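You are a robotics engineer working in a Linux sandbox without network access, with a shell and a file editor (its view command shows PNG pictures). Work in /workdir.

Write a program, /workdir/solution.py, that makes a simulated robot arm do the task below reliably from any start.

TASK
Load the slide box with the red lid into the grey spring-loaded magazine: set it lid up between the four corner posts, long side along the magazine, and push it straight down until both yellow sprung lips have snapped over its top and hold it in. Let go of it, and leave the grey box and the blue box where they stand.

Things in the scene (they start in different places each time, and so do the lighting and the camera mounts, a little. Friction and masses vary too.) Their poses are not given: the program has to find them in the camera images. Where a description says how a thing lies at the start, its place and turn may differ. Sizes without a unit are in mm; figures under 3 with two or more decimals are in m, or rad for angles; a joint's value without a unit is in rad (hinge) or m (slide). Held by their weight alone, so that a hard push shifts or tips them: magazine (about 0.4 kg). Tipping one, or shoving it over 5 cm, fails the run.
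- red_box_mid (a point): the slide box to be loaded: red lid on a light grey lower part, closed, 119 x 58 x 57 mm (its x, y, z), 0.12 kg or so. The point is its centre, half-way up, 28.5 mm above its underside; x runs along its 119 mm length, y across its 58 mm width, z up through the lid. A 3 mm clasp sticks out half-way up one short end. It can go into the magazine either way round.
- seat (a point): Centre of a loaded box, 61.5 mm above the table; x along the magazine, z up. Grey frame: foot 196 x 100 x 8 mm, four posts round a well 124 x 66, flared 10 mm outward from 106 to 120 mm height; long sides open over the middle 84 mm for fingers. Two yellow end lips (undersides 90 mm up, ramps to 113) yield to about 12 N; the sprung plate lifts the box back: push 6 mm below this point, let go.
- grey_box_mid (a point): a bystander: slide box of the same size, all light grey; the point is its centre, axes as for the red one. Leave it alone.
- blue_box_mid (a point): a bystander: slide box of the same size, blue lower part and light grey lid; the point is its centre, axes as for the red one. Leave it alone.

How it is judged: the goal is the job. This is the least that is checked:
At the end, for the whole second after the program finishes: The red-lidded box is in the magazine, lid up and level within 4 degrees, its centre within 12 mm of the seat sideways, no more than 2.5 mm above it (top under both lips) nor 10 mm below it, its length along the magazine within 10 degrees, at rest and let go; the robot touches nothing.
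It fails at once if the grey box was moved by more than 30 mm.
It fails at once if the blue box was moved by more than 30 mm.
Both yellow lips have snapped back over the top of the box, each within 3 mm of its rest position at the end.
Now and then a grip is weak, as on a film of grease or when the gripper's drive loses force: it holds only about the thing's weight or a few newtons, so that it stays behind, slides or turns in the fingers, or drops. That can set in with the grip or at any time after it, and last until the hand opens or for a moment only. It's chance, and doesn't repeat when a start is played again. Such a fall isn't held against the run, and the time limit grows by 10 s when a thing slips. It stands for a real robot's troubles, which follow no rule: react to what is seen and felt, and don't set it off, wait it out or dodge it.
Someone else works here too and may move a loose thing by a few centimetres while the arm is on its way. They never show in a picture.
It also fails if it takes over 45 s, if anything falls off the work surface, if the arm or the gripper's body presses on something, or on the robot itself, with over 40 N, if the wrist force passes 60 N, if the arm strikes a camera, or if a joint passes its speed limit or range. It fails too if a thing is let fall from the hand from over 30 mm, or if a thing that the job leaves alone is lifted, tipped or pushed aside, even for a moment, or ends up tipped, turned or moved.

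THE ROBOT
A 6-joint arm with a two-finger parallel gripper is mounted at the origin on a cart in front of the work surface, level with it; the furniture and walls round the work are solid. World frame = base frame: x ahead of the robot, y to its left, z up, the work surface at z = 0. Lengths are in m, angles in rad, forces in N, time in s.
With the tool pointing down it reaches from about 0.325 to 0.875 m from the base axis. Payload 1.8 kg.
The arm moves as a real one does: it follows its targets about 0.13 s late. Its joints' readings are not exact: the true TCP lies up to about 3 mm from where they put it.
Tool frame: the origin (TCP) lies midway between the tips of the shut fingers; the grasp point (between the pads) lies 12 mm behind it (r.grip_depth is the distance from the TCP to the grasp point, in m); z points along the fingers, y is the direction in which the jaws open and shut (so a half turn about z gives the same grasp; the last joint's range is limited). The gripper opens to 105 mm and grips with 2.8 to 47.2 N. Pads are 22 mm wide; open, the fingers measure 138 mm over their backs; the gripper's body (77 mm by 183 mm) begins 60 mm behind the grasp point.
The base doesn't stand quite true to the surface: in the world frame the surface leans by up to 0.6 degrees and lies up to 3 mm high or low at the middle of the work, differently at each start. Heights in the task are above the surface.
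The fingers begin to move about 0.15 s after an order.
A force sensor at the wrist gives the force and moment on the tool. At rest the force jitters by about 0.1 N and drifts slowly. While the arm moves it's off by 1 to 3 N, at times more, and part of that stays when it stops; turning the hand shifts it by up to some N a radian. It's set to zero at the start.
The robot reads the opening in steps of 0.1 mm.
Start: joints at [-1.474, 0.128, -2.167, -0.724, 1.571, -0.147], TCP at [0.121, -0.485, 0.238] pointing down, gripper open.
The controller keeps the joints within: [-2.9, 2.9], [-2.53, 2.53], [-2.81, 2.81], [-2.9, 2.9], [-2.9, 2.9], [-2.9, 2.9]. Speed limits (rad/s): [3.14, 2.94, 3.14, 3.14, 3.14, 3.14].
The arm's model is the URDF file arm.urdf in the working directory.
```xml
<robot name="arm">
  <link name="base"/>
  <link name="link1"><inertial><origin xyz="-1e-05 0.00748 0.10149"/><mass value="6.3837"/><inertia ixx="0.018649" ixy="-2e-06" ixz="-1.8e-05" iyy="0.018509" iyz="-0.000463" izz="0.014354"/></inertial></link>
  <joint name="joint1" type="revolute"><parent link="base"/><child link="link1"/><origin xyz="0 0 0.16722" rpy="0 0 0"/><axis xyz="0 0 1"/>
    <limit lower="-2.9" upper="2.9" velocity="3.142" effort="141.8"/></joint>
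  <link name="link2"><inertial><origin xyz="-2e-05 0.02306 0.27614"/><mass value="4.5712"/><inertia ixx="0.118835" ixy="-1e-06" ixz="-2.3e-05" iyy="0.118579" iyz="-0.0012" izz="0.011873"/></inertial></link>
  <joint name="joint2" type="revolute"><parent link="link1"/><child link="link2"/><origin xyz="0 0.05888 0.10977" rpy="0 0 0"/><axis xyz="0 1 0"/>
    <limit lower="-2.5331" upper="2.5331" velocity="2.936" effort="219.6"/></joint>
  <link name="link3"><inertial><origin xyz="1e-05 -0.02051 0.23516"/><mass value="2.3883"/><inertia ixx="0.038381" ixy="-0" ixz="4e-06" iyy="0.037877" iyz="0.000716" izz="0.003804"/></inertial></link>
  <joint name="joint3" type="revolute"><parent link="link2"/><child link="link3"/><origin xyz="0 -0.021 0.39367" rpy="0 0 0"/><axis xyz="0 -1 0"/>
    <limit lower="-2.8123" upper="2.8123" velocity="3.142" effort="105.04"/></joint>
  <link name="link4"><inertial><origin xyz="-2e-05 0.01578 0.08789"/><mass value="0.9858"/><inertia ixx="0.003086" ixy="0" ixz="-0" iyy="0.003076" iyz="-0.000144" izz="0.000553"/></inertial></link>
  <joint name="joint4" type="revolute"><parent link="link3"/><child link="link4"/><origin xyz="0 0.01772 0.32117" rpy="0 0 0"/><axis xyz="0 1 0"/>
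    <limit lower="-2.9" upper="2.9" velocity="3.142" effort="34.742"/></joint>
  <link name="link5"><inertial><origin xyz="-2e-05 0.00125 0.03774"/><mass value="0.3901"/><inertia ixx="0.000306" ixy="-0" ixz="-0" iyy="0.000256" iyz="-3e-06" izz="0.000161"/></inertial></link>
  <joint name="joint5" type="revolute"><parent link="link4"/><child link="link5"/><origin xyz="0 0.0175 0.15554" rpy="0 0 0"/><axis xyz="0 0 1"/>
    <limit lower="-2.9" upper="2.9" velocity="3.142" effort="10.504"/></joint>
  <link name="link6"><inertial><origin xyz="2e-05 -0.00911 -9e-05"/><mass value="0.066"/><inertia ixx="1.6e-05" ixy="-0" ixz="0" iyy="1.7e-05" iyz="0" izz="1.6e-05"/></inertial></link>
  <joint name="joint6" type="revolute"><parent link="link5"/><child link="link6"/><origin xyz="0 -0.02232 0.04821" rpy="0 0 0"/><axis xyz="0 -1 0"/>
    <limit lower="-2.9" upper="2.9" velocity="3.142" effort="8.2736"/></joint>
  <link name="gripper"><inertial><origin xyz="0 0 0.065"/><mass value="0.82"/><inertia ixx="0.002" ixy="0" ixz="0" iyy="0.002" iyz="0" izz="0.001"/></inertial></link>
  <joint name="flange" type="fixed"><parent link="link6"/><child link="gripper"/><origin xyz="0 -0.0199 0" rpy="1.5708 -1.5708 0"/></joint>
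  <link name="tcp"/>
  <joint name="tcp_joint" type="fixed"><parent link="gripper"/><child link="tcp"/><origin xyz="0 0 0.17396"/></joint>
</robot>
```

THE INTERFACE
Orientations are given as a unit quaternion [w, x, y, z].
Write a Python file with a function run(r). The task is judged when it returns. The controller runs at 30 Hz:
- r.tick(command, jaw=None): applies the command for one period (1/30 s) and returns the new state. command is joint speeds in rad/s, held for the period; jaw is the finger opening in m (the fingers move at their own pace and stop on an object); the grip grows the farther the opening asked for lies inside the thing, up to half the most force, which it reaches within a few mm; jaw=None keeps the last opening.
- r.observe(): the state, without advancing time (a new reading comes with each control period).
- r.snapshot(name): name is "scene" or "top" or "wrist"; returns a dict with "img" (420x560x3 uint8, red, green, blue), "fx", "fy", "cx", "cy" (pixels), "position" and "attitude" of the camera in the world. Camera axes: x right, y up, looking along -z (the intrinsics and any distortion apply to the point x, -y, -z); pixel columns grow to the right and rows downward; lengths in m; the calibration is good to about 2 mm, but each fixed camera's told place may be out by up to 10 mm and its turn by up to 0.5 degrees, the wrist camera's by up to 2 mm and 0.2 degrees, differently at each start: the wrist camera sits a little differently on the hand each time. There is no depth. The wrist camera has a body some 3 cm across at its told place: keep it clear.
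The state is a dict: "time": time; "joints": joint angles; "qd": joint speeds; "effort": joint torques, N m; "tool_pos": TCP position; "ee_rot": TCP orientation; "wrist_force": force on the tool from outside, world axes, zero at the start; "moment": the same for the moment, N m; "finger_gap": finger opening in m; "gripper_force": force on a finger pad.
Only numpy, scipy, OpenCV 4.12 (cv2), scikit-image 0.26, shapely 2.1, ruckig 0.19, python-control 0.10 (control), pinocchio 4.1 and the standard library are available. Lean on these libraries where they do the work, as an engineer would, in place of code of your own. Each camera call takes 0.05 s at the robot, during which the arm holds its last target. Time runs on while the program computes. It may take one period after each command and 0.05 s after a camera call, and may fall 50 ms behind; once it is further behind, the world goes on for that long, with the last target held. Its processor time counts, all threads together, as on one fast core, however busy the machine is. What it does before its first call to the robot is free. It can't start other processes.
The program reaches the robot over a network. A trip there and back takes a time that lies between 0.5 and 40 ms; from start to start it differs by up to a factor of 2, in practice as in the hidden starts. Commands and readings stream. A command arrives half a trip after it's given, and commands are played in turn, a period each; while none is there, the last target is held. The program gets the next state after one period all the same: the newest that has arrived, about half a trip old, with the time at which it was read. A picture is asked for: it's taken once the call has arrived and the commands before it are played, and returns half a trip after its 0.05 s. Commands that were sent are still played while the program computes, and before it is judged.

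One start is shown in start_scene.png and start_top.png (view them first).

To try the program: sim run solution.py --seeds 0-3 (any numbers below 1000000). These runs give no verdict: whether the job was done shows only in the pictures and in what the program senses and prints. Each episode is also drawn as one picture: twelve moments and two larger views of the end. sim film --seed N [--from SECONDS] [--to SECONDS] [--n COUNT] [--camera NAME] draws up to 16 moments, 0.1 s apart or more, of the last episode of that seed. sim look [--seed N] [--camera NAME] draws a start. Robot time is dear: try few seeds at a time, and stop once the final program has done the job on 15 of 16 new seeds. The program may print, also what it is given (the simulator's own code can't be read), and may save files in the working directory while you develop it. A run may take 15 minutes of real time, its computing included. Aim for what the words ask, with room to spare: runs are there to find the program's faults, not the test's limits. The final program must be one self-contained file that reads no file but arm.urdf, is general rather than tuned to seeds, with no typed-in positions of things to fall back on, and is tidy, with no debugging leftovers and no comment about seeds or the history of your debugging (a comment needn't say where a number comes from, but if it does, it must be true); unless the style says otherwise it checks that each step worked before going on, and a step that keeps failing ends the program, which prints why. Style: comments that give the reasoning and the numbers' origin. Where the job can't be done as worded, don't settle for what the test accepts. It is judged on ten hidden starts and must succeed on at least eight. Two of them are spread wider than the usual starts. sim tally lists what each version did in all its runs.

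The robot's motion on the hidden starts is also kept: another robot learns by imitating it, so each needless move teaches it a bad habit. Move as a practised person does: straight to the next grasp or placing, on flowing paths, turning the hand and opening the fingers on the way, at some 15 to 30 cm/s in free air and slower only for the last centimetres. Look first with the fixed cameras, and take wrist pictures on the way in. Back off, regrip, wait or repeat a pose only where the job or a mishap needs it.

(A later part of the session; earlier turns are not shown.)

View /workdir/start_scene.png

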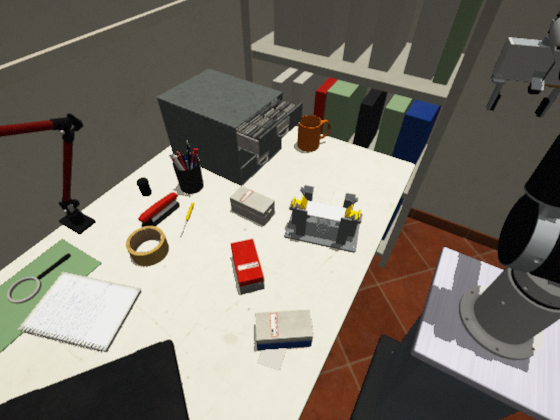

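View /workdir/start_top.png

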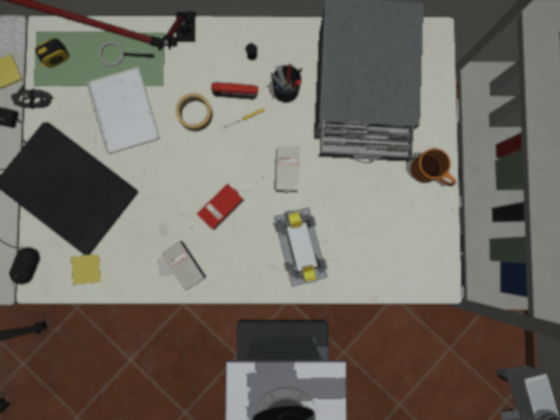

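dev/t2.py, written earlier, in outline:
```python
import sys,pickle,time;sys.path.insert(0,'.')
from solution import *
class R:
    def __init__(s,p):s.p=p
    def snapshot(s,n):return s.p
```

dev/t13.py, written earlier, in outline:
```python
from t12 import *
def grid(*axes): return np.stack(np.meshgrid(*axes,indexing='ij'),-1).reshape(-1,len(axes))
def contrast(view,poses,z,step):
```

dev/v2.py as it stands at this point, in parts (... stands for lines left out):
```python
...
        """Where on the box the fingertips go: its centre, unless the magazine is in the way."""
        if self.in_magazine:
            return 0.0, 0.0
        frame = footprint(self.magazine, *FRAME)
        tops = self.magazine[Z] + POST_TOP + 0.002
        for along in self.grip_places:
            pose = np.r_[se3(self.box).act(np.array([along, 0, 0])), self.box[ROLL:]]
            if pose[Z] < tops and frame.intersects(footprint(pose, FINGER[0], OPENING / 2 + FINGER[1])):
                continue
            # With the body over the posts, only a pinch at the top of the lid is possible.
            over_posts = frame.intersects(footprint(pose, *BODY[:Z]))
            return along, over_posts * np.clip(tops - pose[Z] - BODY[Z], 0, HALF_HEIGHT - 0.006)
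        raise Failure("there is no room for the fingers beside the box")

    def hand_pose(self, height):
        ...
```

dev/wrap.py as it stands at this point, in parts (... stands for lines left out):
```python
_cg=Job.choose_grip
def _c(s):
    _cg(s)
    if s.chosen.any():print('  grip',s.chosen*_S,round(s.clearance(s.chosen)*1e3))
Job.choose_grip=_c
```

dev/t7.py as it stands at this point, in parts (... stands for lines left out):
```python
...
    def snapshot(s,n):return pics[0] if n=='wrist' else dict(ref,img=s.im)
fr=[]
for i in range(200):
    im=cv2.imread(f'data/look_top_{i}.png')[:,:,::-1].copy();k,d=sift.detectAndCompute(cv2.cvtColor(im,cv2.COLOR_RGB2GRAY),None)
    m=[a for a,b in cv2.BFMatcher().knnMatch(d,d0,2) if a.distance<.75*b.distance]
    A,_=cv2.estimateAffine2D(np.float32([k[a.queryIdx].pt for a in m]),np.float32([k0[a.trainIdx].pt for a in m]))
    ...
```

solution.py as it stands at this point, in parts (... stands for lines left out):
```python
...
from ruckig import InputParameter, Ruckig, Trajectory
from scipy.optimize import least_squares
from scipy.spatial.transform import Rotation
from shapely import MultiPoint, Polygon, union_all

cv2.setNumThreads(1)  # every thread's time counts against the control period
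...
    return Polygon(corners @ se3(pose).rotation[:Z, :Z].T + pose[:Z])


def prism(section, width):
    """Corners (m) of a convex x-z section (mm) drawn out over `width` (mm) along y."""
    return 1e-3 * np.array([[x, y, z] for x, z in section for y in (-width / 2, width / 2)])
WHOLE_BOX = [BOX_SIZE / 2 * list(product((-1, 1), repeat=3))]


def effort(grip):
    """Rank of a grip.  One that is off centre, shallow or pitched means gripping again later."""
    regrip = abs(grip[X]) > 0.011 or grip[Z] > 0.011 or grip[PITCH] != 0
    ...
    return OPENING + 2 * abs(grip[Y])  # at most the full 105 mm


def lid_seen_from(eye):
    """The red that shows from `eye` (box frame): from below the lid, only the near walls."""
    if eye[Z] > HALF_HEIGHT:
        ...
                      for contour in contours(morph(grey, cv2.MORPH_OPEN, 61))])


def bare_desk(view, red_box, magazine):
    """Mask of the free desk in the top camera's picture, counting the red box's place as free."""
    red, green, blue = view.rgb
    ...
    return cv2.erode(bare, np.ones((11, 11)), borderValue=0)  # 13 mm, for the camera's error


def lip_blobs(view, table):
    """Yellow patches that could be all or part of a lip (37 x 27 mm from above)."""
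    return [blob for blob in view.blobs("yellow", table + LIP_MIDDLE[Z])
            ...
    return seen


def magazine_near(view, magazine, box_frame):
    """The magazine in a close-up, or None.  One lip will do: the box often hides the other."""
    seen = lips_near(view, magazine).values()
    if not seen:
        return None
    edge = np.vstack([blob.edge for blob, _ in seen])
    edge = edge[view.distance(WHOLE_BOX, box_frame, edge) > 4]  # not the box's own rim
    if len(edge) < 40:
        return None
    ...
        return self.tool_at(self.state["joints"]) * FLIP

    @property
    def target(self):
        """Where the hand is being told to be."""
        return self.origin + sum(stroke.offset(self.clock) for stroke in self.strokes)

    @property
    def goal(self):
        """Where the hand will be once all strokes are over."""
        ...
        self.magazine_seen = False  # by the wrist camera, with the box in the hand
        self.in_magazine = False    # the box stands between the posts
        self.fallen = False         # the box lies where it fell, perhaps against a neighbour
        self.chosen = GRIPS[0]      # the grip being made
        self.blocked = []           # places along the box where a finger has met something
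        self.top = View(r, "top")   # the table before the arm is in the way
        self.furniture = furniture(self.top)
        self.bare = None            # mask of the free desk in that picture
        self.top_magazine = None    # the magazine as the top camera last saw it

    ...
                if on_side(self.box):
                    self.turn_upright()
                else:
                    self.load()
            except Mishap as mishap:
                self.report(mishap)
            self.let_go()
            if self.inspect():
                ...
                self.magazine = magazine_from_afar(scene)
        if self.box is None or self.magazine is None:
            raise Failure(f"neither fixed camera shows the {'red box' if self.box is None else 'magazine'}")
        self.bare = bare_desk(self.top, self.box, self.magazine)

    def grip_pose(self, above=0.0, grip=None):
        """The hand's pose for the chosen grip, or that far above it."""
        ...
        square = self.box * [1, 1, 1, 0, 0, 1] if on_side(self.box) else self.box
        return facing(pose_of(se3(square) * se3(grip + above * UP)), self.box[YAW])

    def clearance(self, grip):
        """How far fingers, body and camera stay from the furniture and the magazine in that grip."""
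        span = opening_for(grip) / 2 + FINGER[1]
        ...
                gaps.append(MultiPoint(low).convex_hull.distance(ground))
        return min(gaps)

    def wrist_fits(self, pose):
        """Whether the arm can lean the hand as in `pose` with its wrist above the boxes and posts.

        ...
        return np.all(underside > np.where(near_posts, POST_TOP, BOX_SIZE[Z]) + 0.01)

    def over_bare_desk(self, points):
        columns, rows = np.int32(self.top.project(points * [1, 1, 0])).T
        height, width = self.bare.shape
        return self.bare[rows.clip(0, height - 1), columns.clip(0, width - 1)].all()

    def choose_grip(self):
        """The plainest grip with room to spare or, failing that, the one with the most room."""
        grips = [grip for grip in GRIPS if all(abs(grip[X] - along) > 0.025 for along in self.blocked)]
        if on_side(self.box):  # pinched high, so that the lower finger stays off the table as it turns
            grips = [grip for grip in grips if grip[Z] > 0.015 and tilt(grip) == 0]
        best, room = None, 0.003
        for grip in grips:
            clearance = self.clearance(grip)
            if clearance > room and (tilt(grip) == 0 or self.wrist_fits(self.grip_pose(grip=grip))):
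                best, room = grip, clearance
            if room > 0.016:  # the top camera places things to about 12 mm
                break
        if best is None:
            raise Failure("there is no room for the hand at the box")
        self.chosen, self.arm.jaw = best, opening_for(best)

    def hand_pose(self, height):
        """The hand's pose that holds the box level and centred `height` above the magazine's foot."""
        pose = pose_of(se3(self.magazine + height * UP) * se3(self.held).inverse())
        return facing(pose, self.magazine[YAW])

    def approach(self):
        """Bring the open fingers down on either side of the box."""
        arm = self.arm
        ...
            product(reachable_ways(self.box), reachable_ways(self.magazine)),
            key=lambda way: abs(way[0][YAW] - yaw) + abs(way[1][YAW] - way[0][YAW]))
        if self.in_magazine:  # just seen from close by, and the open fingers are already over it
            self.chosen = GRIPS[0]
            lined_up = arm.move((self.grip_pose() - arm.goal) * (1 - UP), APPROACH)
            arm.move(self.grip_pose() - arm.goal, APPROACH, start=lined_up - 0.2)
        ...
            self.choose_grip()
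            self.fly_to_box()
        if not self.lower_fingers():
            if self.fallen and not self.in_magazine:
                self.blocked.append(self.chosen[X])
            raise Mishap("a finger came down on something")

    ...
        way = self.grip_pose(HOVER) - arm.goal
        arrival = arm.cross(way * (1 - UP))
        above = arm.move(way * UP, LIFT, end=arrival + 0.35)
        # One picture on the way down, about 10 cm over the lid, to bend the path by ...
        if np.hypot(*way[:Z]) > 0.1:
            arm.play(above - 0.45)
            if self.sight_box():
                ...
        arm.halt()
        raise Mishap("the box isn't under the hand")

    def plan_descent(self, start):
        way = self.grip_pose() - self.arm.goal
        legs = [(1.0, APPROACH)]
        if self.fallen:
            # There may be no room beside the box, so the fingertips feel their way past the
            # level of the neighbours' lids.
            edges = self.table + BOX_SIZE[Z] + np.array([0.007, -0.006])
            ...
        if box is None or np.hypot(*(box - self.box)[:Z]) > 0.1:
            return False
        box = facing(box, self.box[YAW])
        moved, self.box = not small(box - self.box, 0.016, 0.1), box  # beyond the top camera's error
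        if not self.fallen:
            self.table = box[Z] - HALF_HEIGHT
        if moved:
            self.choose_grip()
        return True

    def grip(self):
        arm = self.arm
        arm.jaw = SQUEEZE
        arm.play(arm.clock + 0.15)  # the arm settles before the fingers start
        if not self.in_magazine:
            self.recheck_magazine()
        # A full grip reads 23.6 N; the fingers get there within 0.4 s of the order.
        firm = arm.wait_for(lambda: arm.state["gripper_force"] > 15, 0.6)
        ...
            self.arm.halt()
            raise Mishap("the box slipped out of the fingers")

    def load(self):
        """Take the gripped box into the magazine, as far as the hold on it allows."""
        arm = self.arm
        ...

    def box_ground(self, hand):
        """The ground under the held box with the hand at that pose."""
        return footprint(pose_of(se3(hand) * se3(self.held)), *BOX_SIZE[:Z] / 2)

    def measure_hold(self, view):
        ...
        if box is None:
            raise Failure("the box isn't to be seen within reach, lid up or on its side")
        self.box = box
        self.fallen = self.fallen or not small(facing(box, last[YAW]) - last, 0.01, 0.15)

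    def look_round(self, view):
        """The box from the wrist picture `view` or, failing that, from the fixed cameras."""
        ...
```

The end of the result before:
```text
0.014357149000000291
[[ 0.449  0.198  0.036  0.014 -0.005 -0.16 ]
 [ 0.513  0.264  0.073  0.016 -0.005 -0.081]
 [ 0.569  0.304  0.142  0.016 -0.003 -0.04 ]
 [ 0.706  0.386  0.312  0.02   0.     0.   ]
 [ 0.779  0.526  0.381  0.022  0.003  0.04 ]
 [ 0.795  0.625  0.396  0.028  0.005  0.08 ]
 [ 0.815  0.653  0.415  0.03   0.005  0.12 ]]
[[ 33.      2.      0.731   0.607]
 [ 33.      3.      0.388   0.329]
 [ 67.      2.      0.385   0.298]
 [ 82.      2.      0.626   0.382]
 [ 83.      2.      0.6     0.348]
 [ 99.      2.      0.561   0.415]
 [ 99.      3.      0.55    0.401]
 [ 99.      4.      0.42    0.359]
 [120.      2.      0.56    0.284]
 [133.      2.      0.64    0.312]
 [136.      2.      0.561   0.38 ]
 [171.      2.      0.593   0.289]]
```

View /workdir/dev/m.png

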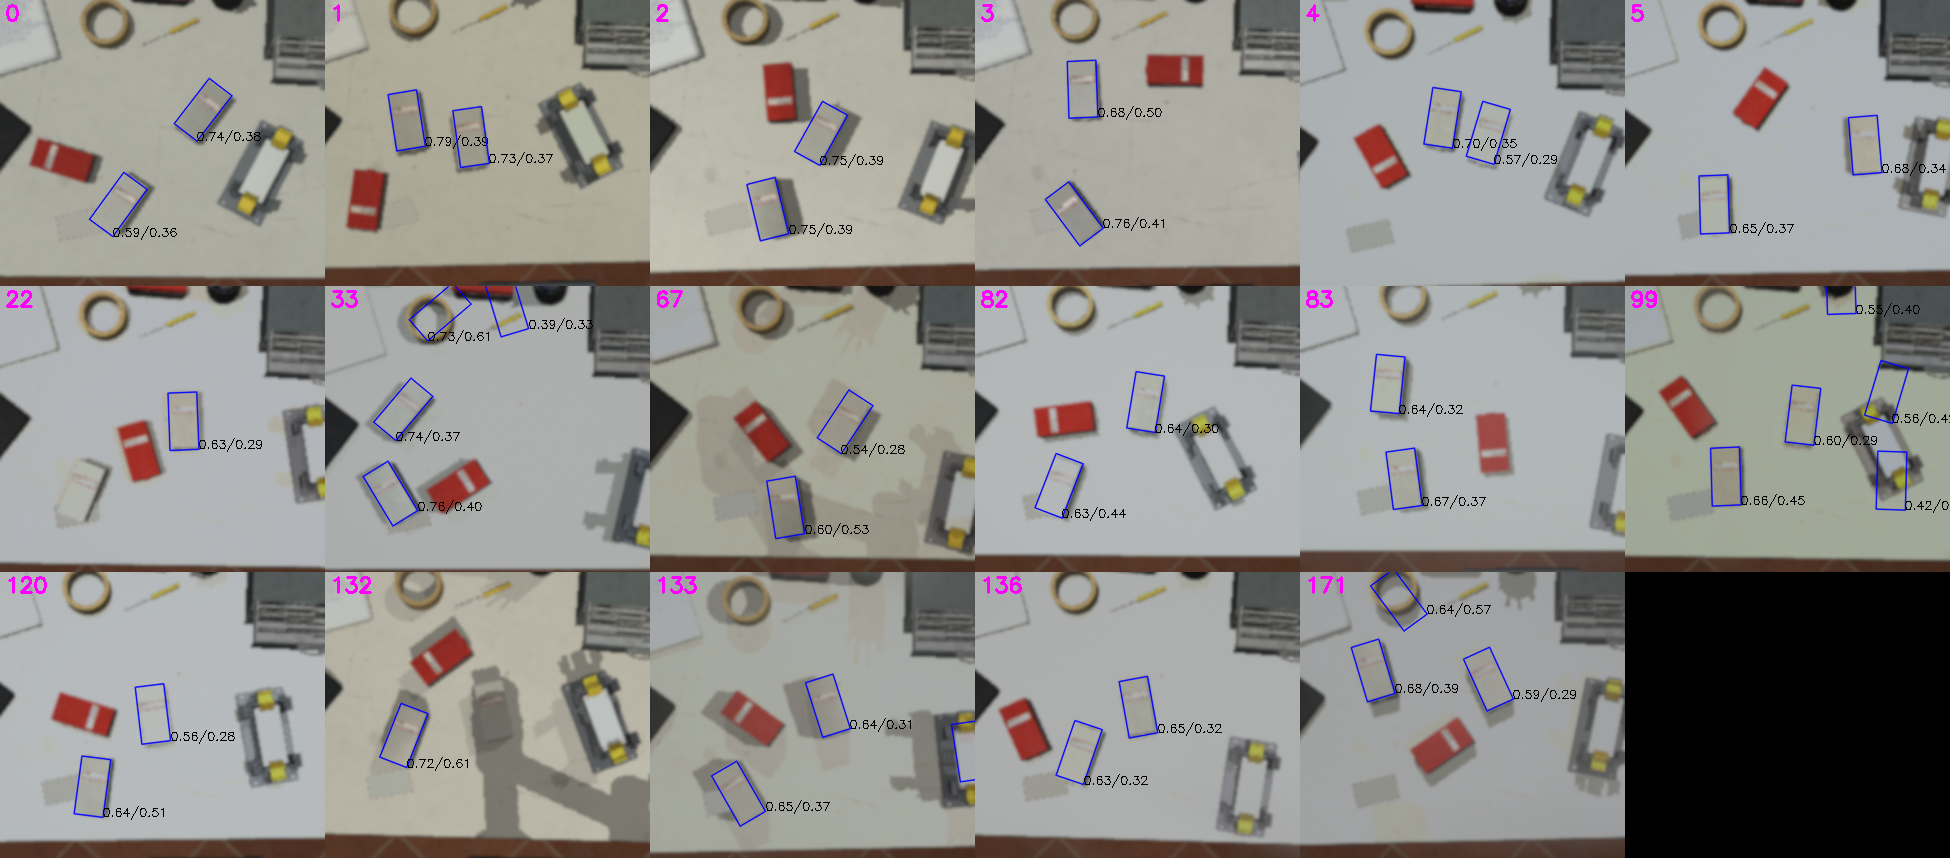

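```bash
cd /workdir && cat > dev/t14.py <<'P'
from t2 import *
from shapely import affinity
import shapely
A=pickle.load(open('data/layouts.pkl','rb'));rng=np.random.default_rng(0)
def fing(b,along=0,side=0,op=.076):
    out=[]
    for s in(-1,1):
        p=pose_of(se3(b)*se3([along,side+s*(op/2+.00825),0,0,0,0]));out.append(footprint(p,.011,.00825))
    return out[0]|out[1]
g0=[];f0=[];f1=[];best=[]
for b,B,m in A:
    O=union_all([footprint(np.r_[x[:2],0,0,0,x[2]],.0595,.029) for x in B])
    g0.append(footprint(b,.0595,.029).distance(O));f0.append(fing(b).distance(O))
    for k in range(10):
        while 1:
            a=rng.uniform(0,6.28);c=b+np.r_[rng.uniform(.015,.035)*np.array([np.cos(a),np.sin(a)]),0,0,0,0]
            if footprint(c,.0595,.029).distance(O)>.003:break
        f1.append(fing(c).distance(O))
        if f1[-1]<.004:
            best.append([max(fing(c,al,s,op).distance(O) for al in als for s,op in((0,.076),(.005,.076),(-.005,.076),(0,.066))) for als in([0,.009,-.009],[.02,-.02],[.03,-.03],[.045,-.045])])
print(np.percentile(g0,[0,1,5,25,50])*1e3,np.percentile(f0,[0,1,5,25,50])*1e3)
f1=np.array(f1);print([(t,np.mean(f1<=t/1e3)) for t in(0,4,8,12,16)])
best=np.maximum.accumulate(np.array(best),1);print(len(best)/len(f1),(best>.003).mean(0)*100)
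P
PYTHONPATH=dev:$PYTHONPATH python dev/t14.py
```

```text
[21.7 22.7 27.  33.8 55.2] [ 3.   4.  10.5 40.8 73.9]
[(0, np.float64(0.031)), (4, np.float64(0.044)), (8, np.float64(0.058)), (12, np.float64(0.0745)), (16, np.float64(0.0945))]
0.044 [64.8 83.  93.2 97.7]
```

```bash
cd /workdir && cat > dev/t15.py <<'P'
from t13 import *
import glob
def contrast2(view,img,poses,z,step):
    c=(poses[:,0]+1j*poses[:,1])[:,None];t=np.exp(1j*poses[:,2])[:,None]
    val=[]
    for s in(-step,step):
        p=c+t*((RIM[:,0]+s*RIM[:,2])+1j*(RIM[:,1]+s*RIM[:,3]))
        px=np.float32(view.project(np.c_[p.real.ravel(),p.imag.ravel(),np.full(p.size,z)])).reshape(*p.shape,2)
        val.append(cv2.remap(img,px,None,cv2.INTER_NEAREST,borderValue=(np.nan,)*3))
    d=np.linalg.norm(val[0]-val[1],axis=2)
    return np.nan_to_num(d/(d+.08),nan=NEU).mean(1),np.isfinite(d).mean(1)
NEU=.3
tiles=[]
for f in sorted(glob.glob('data/s[0-9]*.pkl')):
    log,pics=pickle.load(open(f,'rb'));top=V(pics[1]);w=[V(p) for p in pics[2:] if p['name']=='wrist']
    if not w:continue
    v=w[0];b0=box_on_table(top,0);b=box_on_table(v,0)
    if b is None:continue
    z=b[2]+.0285
    img=np.log(np.dstack(v.rgb)+10);T=[p for p in pics[2:] if p['name']=='wrist'][0]['img'][:335,:,::-1].copy();out=[]
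    for P,*_ in bystanders(top):
        if np.hypot(*(P[:2]-b0[:2]))<.04:continue
        t=time.process_time()
        g=grid(np.arange(-16,17,2)*1e-3,np.arange(-16,17,2)*1e-3,[-.04,0,.04]);s,vis=contrast2(v,img,P+g,z,.0015);k=s.argmax();t=time.process_time()-t
        far=np.hypot(*(g[:,:2]-g[k,:2]).T)>.0045
        out.append('[%3.0f %3.0f %5.2f] %.2f/%.2f vis %.1f d%3.0f'%(*g[k,:2]*1e3,g[k,2],s[k],s[far].max(),vis[k],1e3*footprint(b,.011,.055).distance(footprint(np.r_[P[:2],0,0,0,P[2]],.0595,.029))))
        x=P+g[k];q=np.array(footprint(np.r_[x[:2],0,0,0,x[2]],.0572,.0287).exterior.coords);q=v.project(np.c_[q,[z]*5])
        cv2.polylines(T,[np.int32(q*8)],1,(255,0,0),1,cv2.LINE_AA,3)
    print(f[5:-4].ljust(5),(b-b0)[:2]*1e3,*out,sep='\t')
    tiles.append(cv2.resize(cv2.putText(T,f[5:-4],(5,25),0,.9,(255,0,255),2),None,fx=.7,fy=.7,interpolation=cv2.INTER_AREA))
print(t)
while len(tiles)%5:tiles.append(tiles[0]*0)
cv2.imwrite('dev/m.png',np.vstack([np.hstack(tiles[i:i+5]) for i in range(0,len(tiles),5)]))
P
PYTHONPATH=dev:$PYTHONPATH python dev/t15.py
```

View /workdir/dev/m.png

```text
s0   	[-11.7  -0.6]	[ -8  -4  0.04] 0.69/0.55 vis 1.0 d 80	[-12  14  0.04] 0.51/0.49 vis 0.3 d200
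s1   	[  2.1 -10.5]	[  2  -4  0.04] 0.58/0.53 vis 0.5 d133	[  4 -10  0.04] 0.61/0.58 vis 0.5 d 85
s10  	[-3.7  1. ]	[  4   0  0.00] 0.79/0.78 vis 1.0 d 53	[ -4   2  0.00] 0.75/0.60 vis 1.0 d104
s12  	[-5.1 -6.8]	[ -2  -8  0.04] 0.70/0.59 vis 0.8 d 37	[-12  16  0.00] 0.30/0.30 vis 0.1 d166
s13  	[-28.4 -33.2]	[-10  -6  0.00] 0.75/0.68 vis 1.0 d 77	[-10  -6  0.04] 0.69/0.63 vis 0.8 d 50
s14  	[  0.5 -10.2]	[-16 -16 -0.04] 0.30/0.30 vis 0.0 d139	[  2 -10  0.00] 0.83/0.74 vis 0.9 d 72
s16  	[21.5  4.6]	[ -2  14  0.04] 0.56/0.46 vis 0.6 d 70	[-12  -2  0.00] 0.57/0.53 vis 0.5 d 84
s2   	[-13.2  -1.2]	[ 16 -10  0.04] 0.47/0.47 vis 0.3 d148	[-10  -2  0.04] 0.82/0.65 vis 1.0 d 28
s201 	[-3.9 -5.1]	[ -4  16  0.00] 0.42/0.38 vis 0.2 d160	[ -4  -4  0.00] 0.51/0.50 vis 0.4 d123
s202 	[-9.3  5.1]	[ -6   2  0.00] 0.74/0.72 vis 0.9 d 39	[-16 -16 -0.04] 0.30/0.30 vis 0.0 d205
s203 	[-11.8   7.8]	[  2 -12  0.00] 0.51/0.49 vis 0.5 d 46	[ 10 -16  0.00] 0.41/0.40 vis 0.3 d 73
s25  	[5.7 5.9]	[ 14  16 -0.04] 0.52/0.50 vis 0.4 d 97	[  6   8  0.00] 0.61/0.60 vis 0.7 d 91
s3   	[-16.1  31.3]	[-16 -16 -0.04] 0.30/0.30 vis 0.0 d232	[-16 -16 -0.04] 0.30/0.30 vis 0.0 d113
s36  	[4.  4.2]	[-16 -16 -0.04] 0.30/0.30 vis 0.0 d203	[  2   4  0.00] 0.58/0.57 vis 0.4 d122
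s39  	[-6.2  3.5]	[ 12  -2 -0.04] 0.61/0.60 vis 0.6 d 36	[-10   2  0.04] 0.83/0.70 vis 1.0 d 66
s4   	[ 3.3 -0.8]	[  4  -2  0.04] 0.73/0.59 vis 1.0 d116	[  4   0  0.00] 0.80/0.64 vis 1.0 d 31
s42  	[-6.6  1.5]	[-16 -16 -0.04] 0.30/0.30 vis 0.0 d231	[-16 -16 -0.04] 0.30/0.30 vis 0.0 d172
s44  	[-9.9  1.3]	[-16 -16 -0.04] 0.30/0.30 vis 0.0 d238	[ -8 -12  0.04] 0.50/0.49 vis 0.4 d154
s47  	[-10.8  -7.3]	[-16   0  0.00] 0.55/0.47 vis 0.4 d173	[-16  -8 -0.04] 0.54/0.53 vis 0.4 d172
s5   	[-1.5  2.8]	[ 16 -16 -0.04] 0.32/0.30 vis 0.0 d154	[ -2   0  0.00] 0.81/0.67 vis 1.0 d129	[-16 -16 -0.04] 0.30/0.30 vis 0.0 d227
s50  	[8.4 9.5]	[-16 -16 -0.04] 0.30/0.30 vis 0.0 d240	[-16 -16 -0.04] 0.30/0.30 vis 0.0 d188
s6   	[-3.  5.]	[  2  -8  0.04] 0.63/0.61 vis 0.7 d 50	[ -6   0  0.04] 0.58/0.52 vis 1.0 d 32
s7   	[-5.8  2.6]	[ -6   2  0.00] 0.76/0.71 vis 1.0 d 24	[-14 -16  0.04] 0.39/0.35 vis 0.1 d132
s70  	[-35.9  -5.2]	[ -4 -12  0.00] 0.53/0.45 vis 0.6 d 68	[-16 -16 -0.04] 0.30/0.30 vis 0.0 d149
s8   	[-3.1  8.3]	[ -2   8  0.00] 0.79/0.76 vis 1.0 d  5	[ -2   8  0.00] 0.59/0.53 vis 1.0 d112
s9   	[-13.9  -2.4]	[-10  -2  0.00] 0.67/0.64 vis 1.0 d153	[-14   2  0.04] 0.73/0.47 vis 1.0 d 87
0.0025392919999998043
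```

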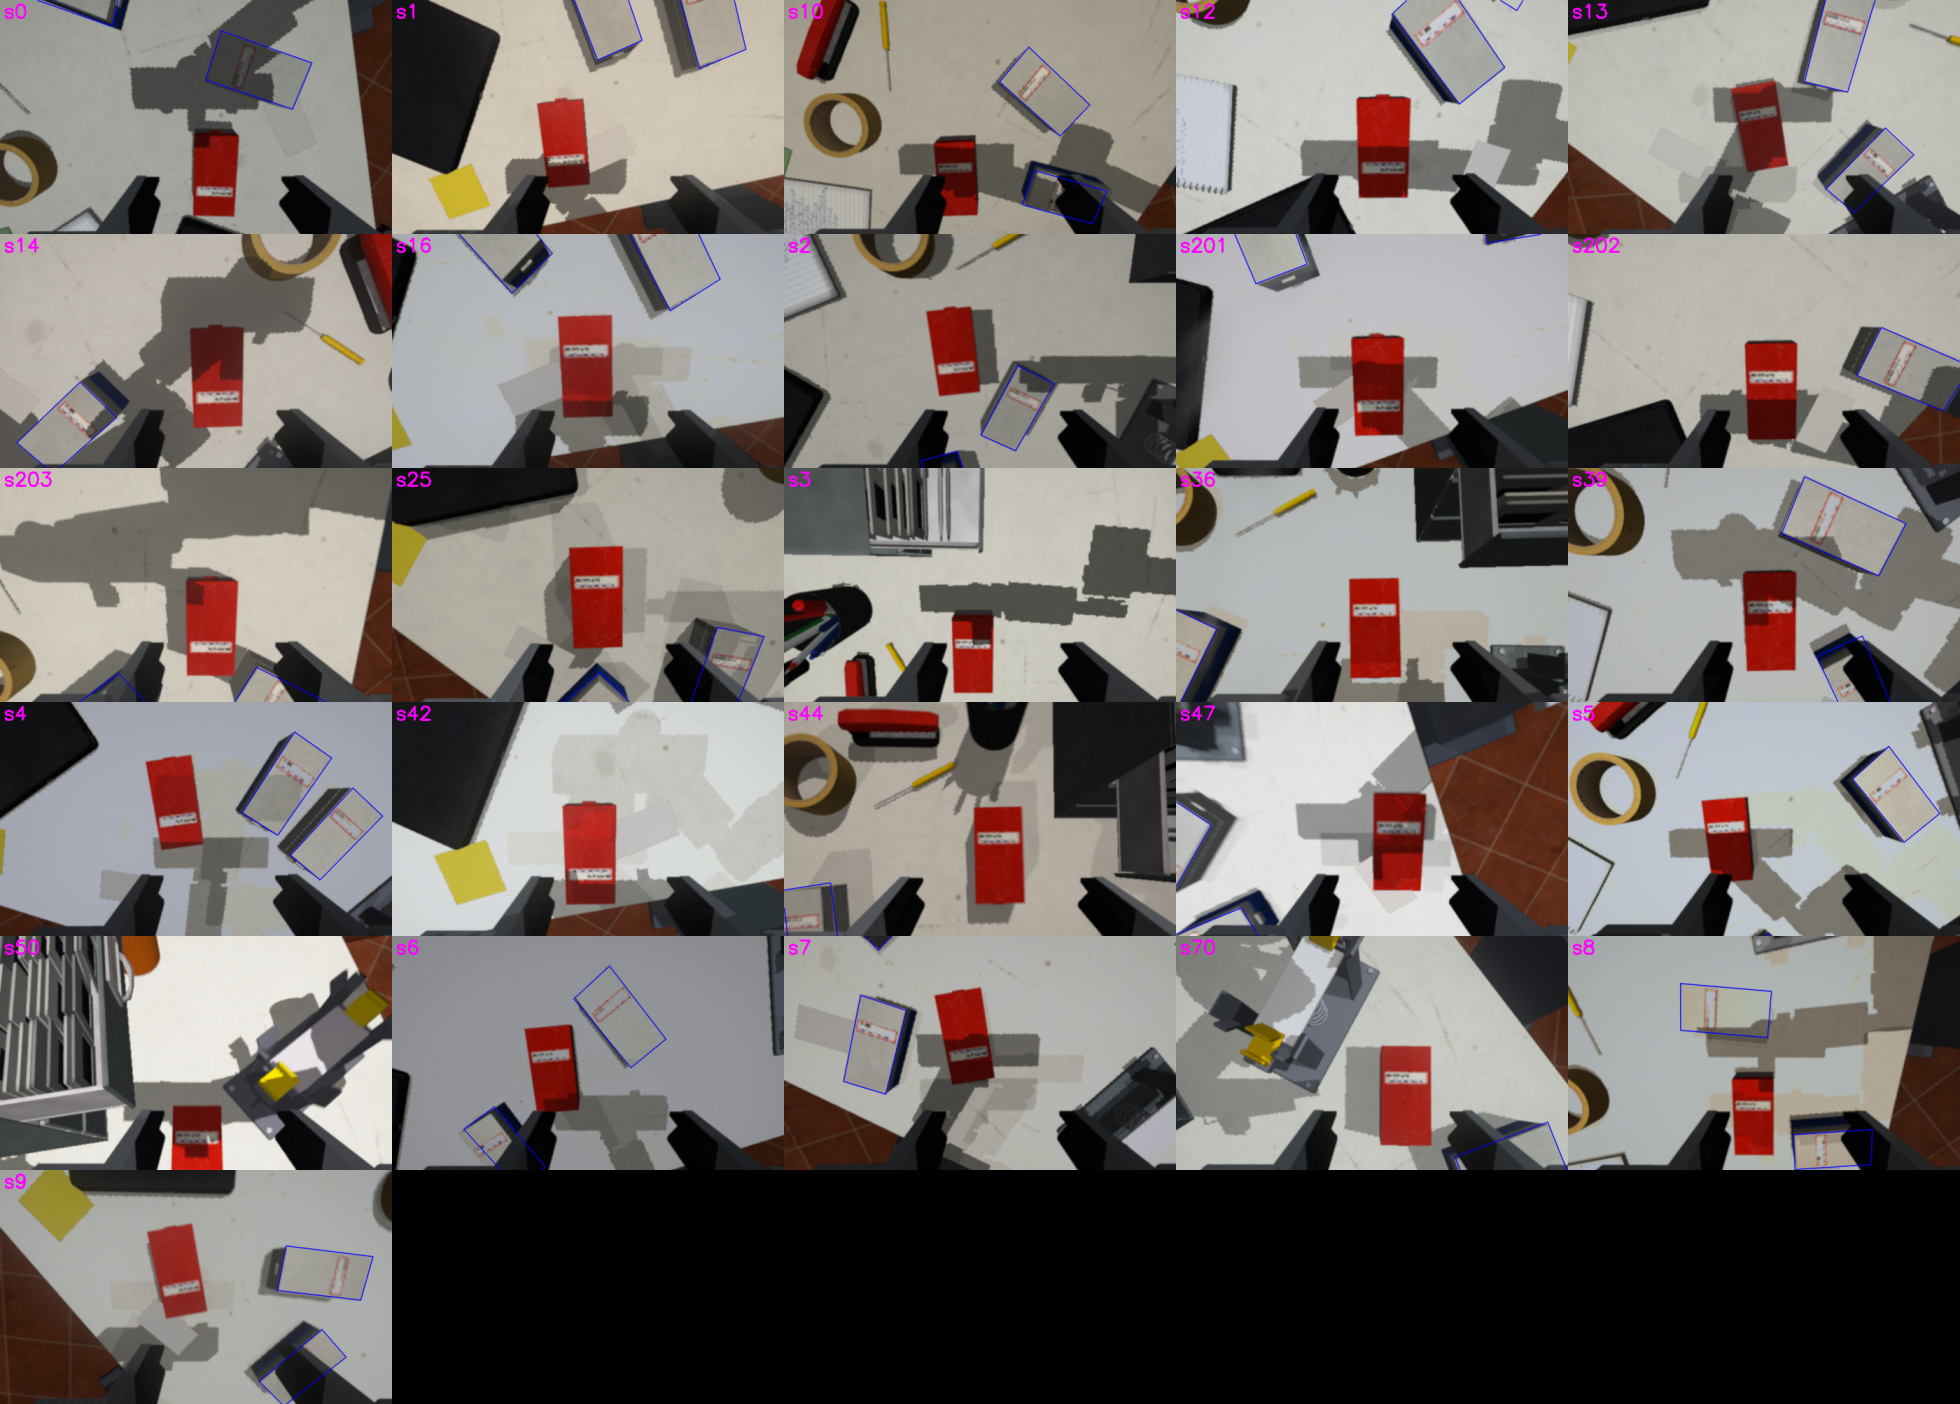

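```bash
cd /workdir && cp solution.py dev/v5.py && python - <<'P'
s=open('solution.py').read()
def rep(a,b):
    global s
    assert s.count(a)==1,a
    s=s.replace(a,b)
def between(a,b,new):
    global s
    i=s.index(a);j=s.index(b,i);s=s[:i]+new+s[j:]
rep('''from shapely import MultiPoint, Polygon, union_all
''','''from shapely import MultiPoint, Polygon, union_all
from shapely.affinity import translate
''')
rep('''def prism(section, width):''','''def box_footprint(pose):
    return footprint(pose, *BOX_SIZE[:Z] / 2)


def prism(section, width):''')
between('def effort(grip):','def lid_seen_from','''def makeshift(grip):
    """Off centre, shallow or pitched: the box can't be pushed home in such a grip."""
    return abs(grip[X]) > 0.011 or grip[Z] > 0.011 or grip[PITCH] != 0


# Poses of the hand relative to the box's centre, simplest first.  The plain one has the
# fingertips at the centre: the pads then lie above the centre of mass, and at the end of the
# push the gripper's body is still 7 mm above the posts.  The others are for a crowded box.
GRIPS = sorted(np.array(list(product(
    (0, 0.009, -0.009, 0.025, -0.025, 0.045, -0.045),    # along the box
    (0, 0.004, -0.004, 0.011, -0.011, 0.0185, -0.0185),  # aside; the closing fingers slide the box over
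    (0, 0.008, 0.018),                                   # higher up
    [0], (0, 0.3, -0.3, 0.55, -0.55), [0]))),            # leaning about the jaws' axis
    key=lambda grip: 20 * makeshift(grip) + np.abs(grip) @ [100, 150, 100, 0, 6, 0])
PLAIN = GRIPS[0]


def opening_for(grip):
    """Wide enough to leave the nearer finger 5 mm of play; at most the full 105 mm."""
    return OPENING + 2 * max(abs(grip[Y]) - 0.004, 0)


def fingertips(hand, opening):
    """The outer corners of the two fingers."""
    span = opening / 2 + FINGER[1]
    corners = np.array(list(product((-FINGER[0], FINGER[0]), (-span, span), [0])))
    return corners @ se3(hand).rotation.T + hand[:ROLL]


''')
between('def bare_desk(','def lip_blobs','''def pale(view):
    red, green, blue = view.rgb
    return (np.minimum(green, blue) > 0.75 * red) & (red > 0.85 * green)


def rim_contrast(view, poses):
    """For each pose of a box, how clearly the picture shows an edge all round its lid (0 to 1)."""
    # Points on the rim and their outward normals, as complex numbers in the lid's plane.
    sides = np.repeat([1j, -1j, 1, -1], [9, 9, 6, 6])
    length, width = LID[0][:, :Z].max(0)
    rim = np.r_[np.tile(np.linspace(-0.05, 0.05, 9), 2), np.tile(np.linspace(-0.022j, 0.022j, 6), 2)]
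    rim += sides * np.where(sides.real, length, width)
    image = np.log(np.dstack(view.rgb) + 10)  # so that a step counts the same in shadow

    def sample(points):
        at = poses[:, [X]] + 1j * poses[:, [Y]] + np.exp(1j * poses[:, [YAW]]) * points
        pixels = view.project(np.c_[at.real.ravel(), at.imag.ravel(), np.full(at.size, BOX_SIZE[Z])])
        return cv2.remap(image, np.float32(pixels).reshape(*at.shape, 2), None, cv2.INTER_LINEAR)

    step = np.linalg.norm(sample(rim + 0.003 * sides) - sample(rim - 0.003 * sides), axis=2)
    return np.mean(step / (step + 0.08), axis=1)  # saturates, so one dark wall can't win alone


def bystanders(view, taken):
    """The ground covered by the other two boxes, from the top camera; none stands on `taken`.

    Their lids are nearly the desk's colour, but each has a red-framed label across it, 20 mm
    from the middle, which blurs into a pink patch of about 57 x 23 mm.
    """
    red, green, blue = view.rgb
    pink = (red - green - np.maximum(green - blue, 0)) / (red + 10)  # beige doesn't count
    pink = cv2.morphologyEx(cv2.GaussianBlur(pink, (0, 0), 1), cv2.MORPH_TOPHAT, np.ones((13, 13)))
    tries = np.array(list(product(np.r_[-24:-15:2, 16:25:2] / 1e3, np.linspace(-0.003, 0.003, 5),
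                                  [0], [0], [0], np.linspace(-0.12, 0.12, 9))))
    found = []
    for contour in contours((pink > 0.022) & pale(view) & (green > 0.65 * view.desk_light())):
        middle, length, width, across = view.rectangle(contour, BOX_SIZE[Z])
        if 0.04 < length < 0.07 and 0.016 < width < 0.032:
            label = np.r_[middle, 0, 0, 0, across + np.pi / 2]
            poses = label + np.c_[tries[:, :ROLL] @ se3(label).rotation.T, tries[:, ROLL:]]
            found.append(box_footprint(poses[np.argmax(rim_contrast(view, poses))]))
    return union_all([ground for ground in found if not ground.intersects(taken)])


def bare_desk(view, red_box, taken):
    """Mask of the desk in the top camera's picture, with the red box's place and without `taken`."""
    bare = np.uint8(pale(view) & (view.rgb[1] > 0.5 * view.desk_light()))
    for ground, value in ((box_footprint(red_box).buffer(0.02), 1), (taken, 0)):
        for part in get_parts(ground):
            corners = np.array(part.exterior.coords)
            pixels = view.project(np.c_[corners, np.full(len(corners), HALF_HEIGHT)])
            cv2.fillPoly(bare, [np.int32(pixels.round())], value)
    return cv2.erode(bare, np.ones((11, 11)), borderValue=0)  # 13 mm, for the camera's error


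''')
rep("from shapely import MultiPoint, Polygon, union_all","from shapely import MultiPoint, Polygon, get_parts, union_all")
rep('''def magazine_near(view, magazine, box_frame):
    """The magazine in a close-up, or None.  One lip will do: the box often hides the other."""''',
'''def magazine_near(view, magazine, held_box):
    """The magazine in a close-up, or None.  One lip will do: the box often hides the other."""''')
rep("view.distance(WHOLE_BOX, box_frame, edge)","view.distance(WHOLE_BOX, held_box, edge)")
rep('''    @property
    def target(self):
        """Where the hand is being told to be."""
        return self.origin + sum(stroke.offset(self.clock) for stroke in self.strokes)
''','''    def planned(self, time):
        return self.origin + sum(stroke.offset(time) for stroke in self.strokes)

    @property
    def target(self):
        """Where the hand is being told to be."""
        return self.planned(self.clock)
''')
rep('''        self.chosen = GRIPS[0]      # the grip being made''','''        self.chosen = PLAIN         # the grip being made''')
rep('''        self.bare = None            # mask''','''        self.bystanders = None      # the ground under the other two boxes
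        self.bare = None            # mask''')
rep('''                else:
                    self.load()
''','''                else:
                    if makeshift(self.chosen) and tilt(self.box) == 0:
                        self.draw_clear()
                    self.load()
''')
rep('''        self.bare = bare_desk(self.top, self.box, self.magazine)
''','''        frame = footprint(self.magazine, *FRAME)
        self.bystanders = bystanders(self.top, box_footprint(self.box) | frame.buffer(-0.015))
        self.bare = bare_desk(self.top, self.box, self.bystanders | frame.buffer(0.01))

    def correct_survey(self, error):
        """Shift the box's surroundings by what has turned out to be the top camera's error."""
        self.top.place[:Z] += error
        self.furniture = translate(self.furniture, *error)
        self.bystanders = translate(self.bystanders, *error)
''')
between('    def clearance(self, grip):','    def wrist_fits','''    def room(self, hand, opening, extra=0.0):
        """The least gap between the hand and its surroundings, as a share of the gap wanted there."""
        tips = fingertips(hand, opening)
        body = np.array(list(product((-1, 1), np.linspace(-1, 1, 11), (1, 2)))) * BODY
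        camera = self.mount.inverse().translation + 0.015 * np.array(list(product((-1, 1), repeat=3)))
        points = np.vstack([tips, np.vstack([body, camera]) @ se3(hand).rotation.T + hand[:ROLL]])
        shares = [np.inf]
        # A bystander's place is good to about 4 mm; the tall things' outlines are rougher.
        for ground, top, wanted in ((self.bystanders, BOX_SIZE[Z] + 0.002, 0.006),
                                    (footprint(self.magazine, *FRAME), POST_TOP + 0.002, 0.012),
                                    (self.furniture, CABINET_TOP + 0.005, 0.016)):
            low = points[points[:, Z] < self.table + top, :Z]
            if len(low) and not ground.is_empty:
                shares.append(MultiPoint(low).convex_hull.distance(ground) / (wanted + extra))
        return min(shares)

''')
between('    def choose_grip(self):','    def hand_pose','''    def choose_grip(self):
        """The simplest grip with all the room wanted or, failing that, the one with the most."""
        grips = [grip for grip in GRIPS if all(abs(grip[X] - along) > 0.024 for along in self.blocked)]
        if on_side(self.box):  # pinched high, so that the lower finger stays off the table as it turns
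            grips = [grip for grip in grips if grip[Z] > 0.015 and tilt(grip) == 0]
        if self.fallen:  # it may have to be lifted in this grip, and would swing if held by its end
            grips = [grip for grip in grips if abs(grip[X]) < 0.03]
        best, most = None, 0.2
        for grip in grips:
            hand, opening = self.grip_pose(grip=grip), opening_for(grip)
            room = self.room(hand, opening)
            outer_finger = fingertips(hand, opening)[int(grip[Y] > 0)::2]
            if (room > most and (opening == OPENING or self.over_bare_desk(outer_finger))
                    and (tilt(grip) == 0 or self.wrist_fits(hand))):
                best, most = grip, room
            if most >= 1:
                break
        if best is None:
            raise Failure("there is no room for the hand at the box")
        self.chosen, self.arm.jaw = best, opening_for(best)

''')
rep("            self.chosen = GRIPS[0]\n","            self.chosen = PLAIN\n")
rep('''            if self.fallen and not self.in_magazine:
                self.blocked''','''            if not self.in_magazine:
                self.blocked''')
rep('''        # One picture on the way down, about 10 cm over the lid, to bend the path by ...
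''','''        # If a move of 4 cm could bring the box too near something, that must be placed well.
        if np.hypot(*way[:Z]) > 0.3 and not self.fallen and self.room(self.grip_pose(), OPENING, 0.04) < 1:
            self.check_survey(above - 0.75)
        # One picture on the way down, about 10 cm over the lid, to bend the path by ...
''')
rep('''    def plan_descent(self, start):
        way = self.grip_pose() - self.arm.goal
        legs = [(1.0, APPROACH)]
        if self.fallen:
            # There may be no room''','''    def check_survey(self, latest):
        """Measure the top camera's error on the magazine, in passing, when the view of it is best."""
        arm = self.arm

        def off_axis(time):
            ray = self.mount.act(se3(arm.planned(time)).actInv(se3(self.magazine).act(LIP_MIDDLE * UP[:ROLL])))
            return -ray[Z] / np.linalg.norm(ray)

        arm.play(min(np.arange(arm.clock, latest, 0.1), key=off_axis))
        seen = magazine_from_afar(View(self.r, "wrist"))
        if seen is not None and np.hypot(*(seen - self.magazine)[:Z]) < 0.02:  # else it has been moved
            error = (seen - self.magazine)[:Z]
            self.magazine = facing(seen, self.magazine[YAW])
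            self.box[:Z] += error
            self.correct_survey(error)

    def plan_descent(self, start):
        way = self.grip_pose() - self.arm.goal
        legs = [(1.0, APPROACH)]
        tips = fingertips(self.grip_pose(), opening_for(self.chosen))
        if self.fallen or self.chosen[Y] or not self.over_bare_desk(tips):
            # There may be no room''')
rep('''        moved, self.box = not small(box - self.box, 0.016, 0.1), box  # beyond the top camera's error
        if not self.fallen:
            self.table = box[Z] - HALF_HEIGHT
        if moved:
            self.choose_grip()
        return True
''','''        change, self.box = (box - self.box) * (1 - UP), box
        if not self.fallen:
            self.table = box[Z] - HALF_HEIGHT
        if not small(change, 0.008, 0.1):  # more than the error left in a checked survey
            self.choose_grip()
        elif not self.fallen:
            self.correct_survey(change[:Z])
        return True
''')
rep('''    def load(self):''','''    def draw_clear(self):
        """Slide the box out of its tight spot, if there is a way, and take it in the plain grip."""
        arm = self.arm
        self.box[:Z] = (arm.hand * se3(self.held)).translation[:Z]  # as the fingers have centred it
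        obstacles = (self.bystanders | self.furniture | footprint(self.magazine, *FRAME)).buffer(0.008)

        def crowding(shift):
            return np.array([1e4 * box_footprint(self.box + shift).intersection(obstacles).area,  # cm2
                             -min(self.room(arm.goal + shift, BOX_SIZE[Y]), 1)])

        now = crowding(np.zeros(6))
        for length, angle in product(np.linspace(0.02, 0.1, 9), self.box[YAW] + np.arange(16) * np.pi / 8):
            shift = length * np.array([np.cos(angle), np.sin(angle), 0, 0, 0, 0])
            hand = self.grip_pose(grip=PLAIN) + shift
            ground = np.vstack([fingertips(hand, OPENING)[:, :Z], box_footprint(self.box + shift).exterior.coords])
            if (self.over_bare_desk(ground) and within_reach(hand) and self.room(hand, OPENING) >= 1
                    and all(np.all(crowding(s * shift) < now + 0.05) for s in (0.1, 0.3, 0.5, 0.75, 1))):
                break
        else:
            return  # load() stands it in the magazine's mouth and grips it afresh there
        self.report("the box is crowded; drawing it clear")
        # In a low arc, so that an error in height can't press it onto the table.
        arm.play(arm.move(shift + 0.002 * UP, APPROACH, bow=0.005 * UP) + 0.1, self.watch_grip)
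        self.open_fingers()
        self.box, self.chosen = self.box + shift, PLAIN
        arm.play(arm.move(hand - arm.goal, APPROACH))
        self.grip()

    def load(self):''')
rep('''        columns, rows = np.int32(self.top.project(points * [1, 1, 0])).T''','''        columns, rows = np.int32(self.top.project(np.c_[points[:, :Z], np.zeros(len(points))])).T''')
rep('''        return footprint(pose_of(se3(hand) * se3(self.held)), *BOX_SIZE[:Z] / 2)''','''        return box_footprint(pose_of(se3(hand) * se3(self.held)))''')
rep('''        self.fallen = self.fallen or not small(facing(box, last[YAW]) - last, 0.01, 0.15)
''','''        if not small(facing(box, last[YAW]) - last, 0.01, 0.15):
            self.fallen, self.blocked = True, []
''')
open('solution.py','w').write(s)
w=open('dev/wrap.py').read()
w=w.replace("round(s.clearance(s.chosen)*1e3)","round(s.room(s.grip_pose(),opening_for(s.chosen)),2)")
open('dev/wrap.py','w').write(w)
P
python -m pyflakes solution.py
cat > dev/t16.py <<'P'
# offline: planning for 200 starts, unmoved and with random moves
exec(open('dev/t7.py').read().split('fr=[]')[0])
import collections,os
rng=np.random.default_rng(1);C=collections.Counter();T=collections.defaultdict(list)
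if os.path.exists('data/warped.pkl'):W=pickle.load(open('data/warped.pkl','rb'))
else:
    W=[]
    for i in range(200):
        im=cv2.imread(f'data/look_top_{i}.png')[:,:,::-1].copy();k,d=sift.detectAndCompute(cv2.cvtColor(im,cv2.COLOR_RGB2GRAY),None)
        m=[a for a,b in cv2.BFMatcher().knnMatch(d,d0,2) if a.distance<.75*b.distance]
        A,_=cv2.estimateAffine2D(np.float32([k[a.queryIdx].pt for a in m]),np.float32([k0[a.trainIdx].pt for a in m]))
        W.append(cv2.warpAffine(im,A,(560,420),borderMode=cv2.BORDER_REPLICATE))
    pickle.dump(W,open('data/warped.pkl','wb'))
class Stop(Exception):pass
def stop(*a,**k):raise Stop
for i in range(200):
    t=time.process_time();j=Job(RR(W[i]));j.survey();T['survey'].append(time.process_time()-t)
    C['n_by%d'%len(get_parts(j.bystanders))]+=1
    yaw=j.arm.goal[YAW]
    j.box,j.magazine=min(product(reachable_ways(j.box),reachable_ways(j.magazine)),key=lambda way: abs(way[0][YAW] - yaw) + abs(way[1][YAW] - way[0][YAW]))
    b0=j.box.copy();C['check']+=j.room(j.grip_pose(),OPENING,.04)<1;j.report=lambda n:0;j.arm.play=stop
    for k in range(6):
        tag='moved' if k else 'start';j.box=b0.copy();j.chosen=PLAIN
        while k:
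            a=rng.uniform(0,6.28);j.box=b0+np.r_[rng.uniform(.015,.035)*np.array([np.cos(a),np.sin(a)]),0,0,0,0]
            if box_footprint(j.box).distance(j.bystanders|footprint(j.magazine,.098,.05))>.003:break
        t=time.process_time()
        try:j.choose_grip()
        except Failure:C[tag,'noroom']+=1;print(i,k,'no room');continue
        finally:T['choose'].append(time.process_time()-t)
        g=j.chosen;C[tag,'feel']+=bool(g[Y] or not j.over_bare_desk(fingertips(j.grip_pose(),opening_for(g))))
        C[tag,'plain' if not g.any() else 'makeshift' if makeshift(g) else 'shifted']+=1
        room=j.room(j.grip_pose(),opening_for(g));res=''
        if makeshift(g):
            j.arm.origin,j.arm.strokes=j.grip_pose(),[];j.held=pose_of(se3(j.arm.origin).actInv(se3(j.box)));j.held[Y]=0
            Arm.hand=property(lambda s:se3(s.origin));t=time.process_time()
            try:j.draw_clear();res='NO WAY';C[tag,'noway']+=1
            except Stop:res=str(j.arm.strokes[0].delta[:2]*1e3)
            T['draw'].append(time.process_time()-t)
        if g.any() and (k==0 or res=='NO WAY' or room<1):print(i,k,g*S,'%.2f'%room,res)
    Arm.hand=property(lambda s:s.tool_at(s.state["joints"]) * FLIP)
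print(sorted(C.items(),key=str));print({k:np.percentile(v,[50,95,99,100])*1e3 for k,v in T.items()})
P
PYTHONPATH=dev:$PYTHONPATH python dev/t16.py
```

```text
20 0 [0. 4. 0. 0. 0. 0.] 1.49 
36 0 [ -9.    0.    0.    0.  -17.2   0. ] 1.41 [-27.   13.1]
44 0 [-45.   18.5   8.    0.  -17.2   0. ] 0.75 [14.8 13.5]
44 2 [-45.   18.5   8.    0.  -17.2   0. ] 0.81 [12.7 27.2]
44 3 no room
44 5 no room
50 0 [  0.   -4.    0.    0.  -31.5   0. ] 1.08 [-8.4 49.3]
55 0 [-9.  0.  0.  0.  0.  0.] 1.01 
60 0 [25.   0.   0.   0.  17.2  0. ] 1.57 [-10.9  16.8]
66 0 [0. 4. 0. 0. 0. 0.] 1.17 
70 0 [ -9.  -18.5   0.    0.    0.    0. ] 1.13 
75 2 [45.   4.   0.   0.  31.5  0. ] 0.83 [-6.2 19. ]
75 3 [45.   4.   0.   0.  31.5  0. ] 0.38 [-9.3 28.5]
75 4 [45.  11.   0.   0.  31.5  0. ] 0.42 [ 1.6 19.9]
77 0 [ 0.  18.5  0.   0.   0.   0. ] 1.15 
100 0 [0. 4. 0. 0. 0. 0.] 1.11 
135 0 [-9. -4.  0.  0.  0.  0.] 1.04 
139 0 [ 0. 11.  0.  0.  0.  0.] 1.38 
141 0 [9. 4. 0. 0. 0. 0.] 1.03 
152 0 [-45.   18.5   8.    0.  -31.5   0. ] 0.55 [ 3.9 29.7]
152 2 no room
193 0 [0. 4. 0. 0. 0. 0.] 1.61 
[('check', 81), ('n_by1', 2), ('n_by2', 144), ('n_by3', 48), ('n_by4', 4), ('n_by5', 2), (('moved', 'feel'), 139), (('moved', 'makeshift'), 47), (('moved', 'noroom'), 3), (('moved', 'plain'), 900), (('moved', 'shifted'), 50), (('start', 'feel'), 26), (('start', 'makeshift'), 5), (('start', 'plain'), 185), (('start', 'shifted'), 10)]
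{'survey': array([36. , 49.7, 54. , 61.8]), 'choose': array([  0.4,   6.8,  64. , 230. ]), 'draw': array([ 5.8, 18.7, 20.4, 20.6])}
```

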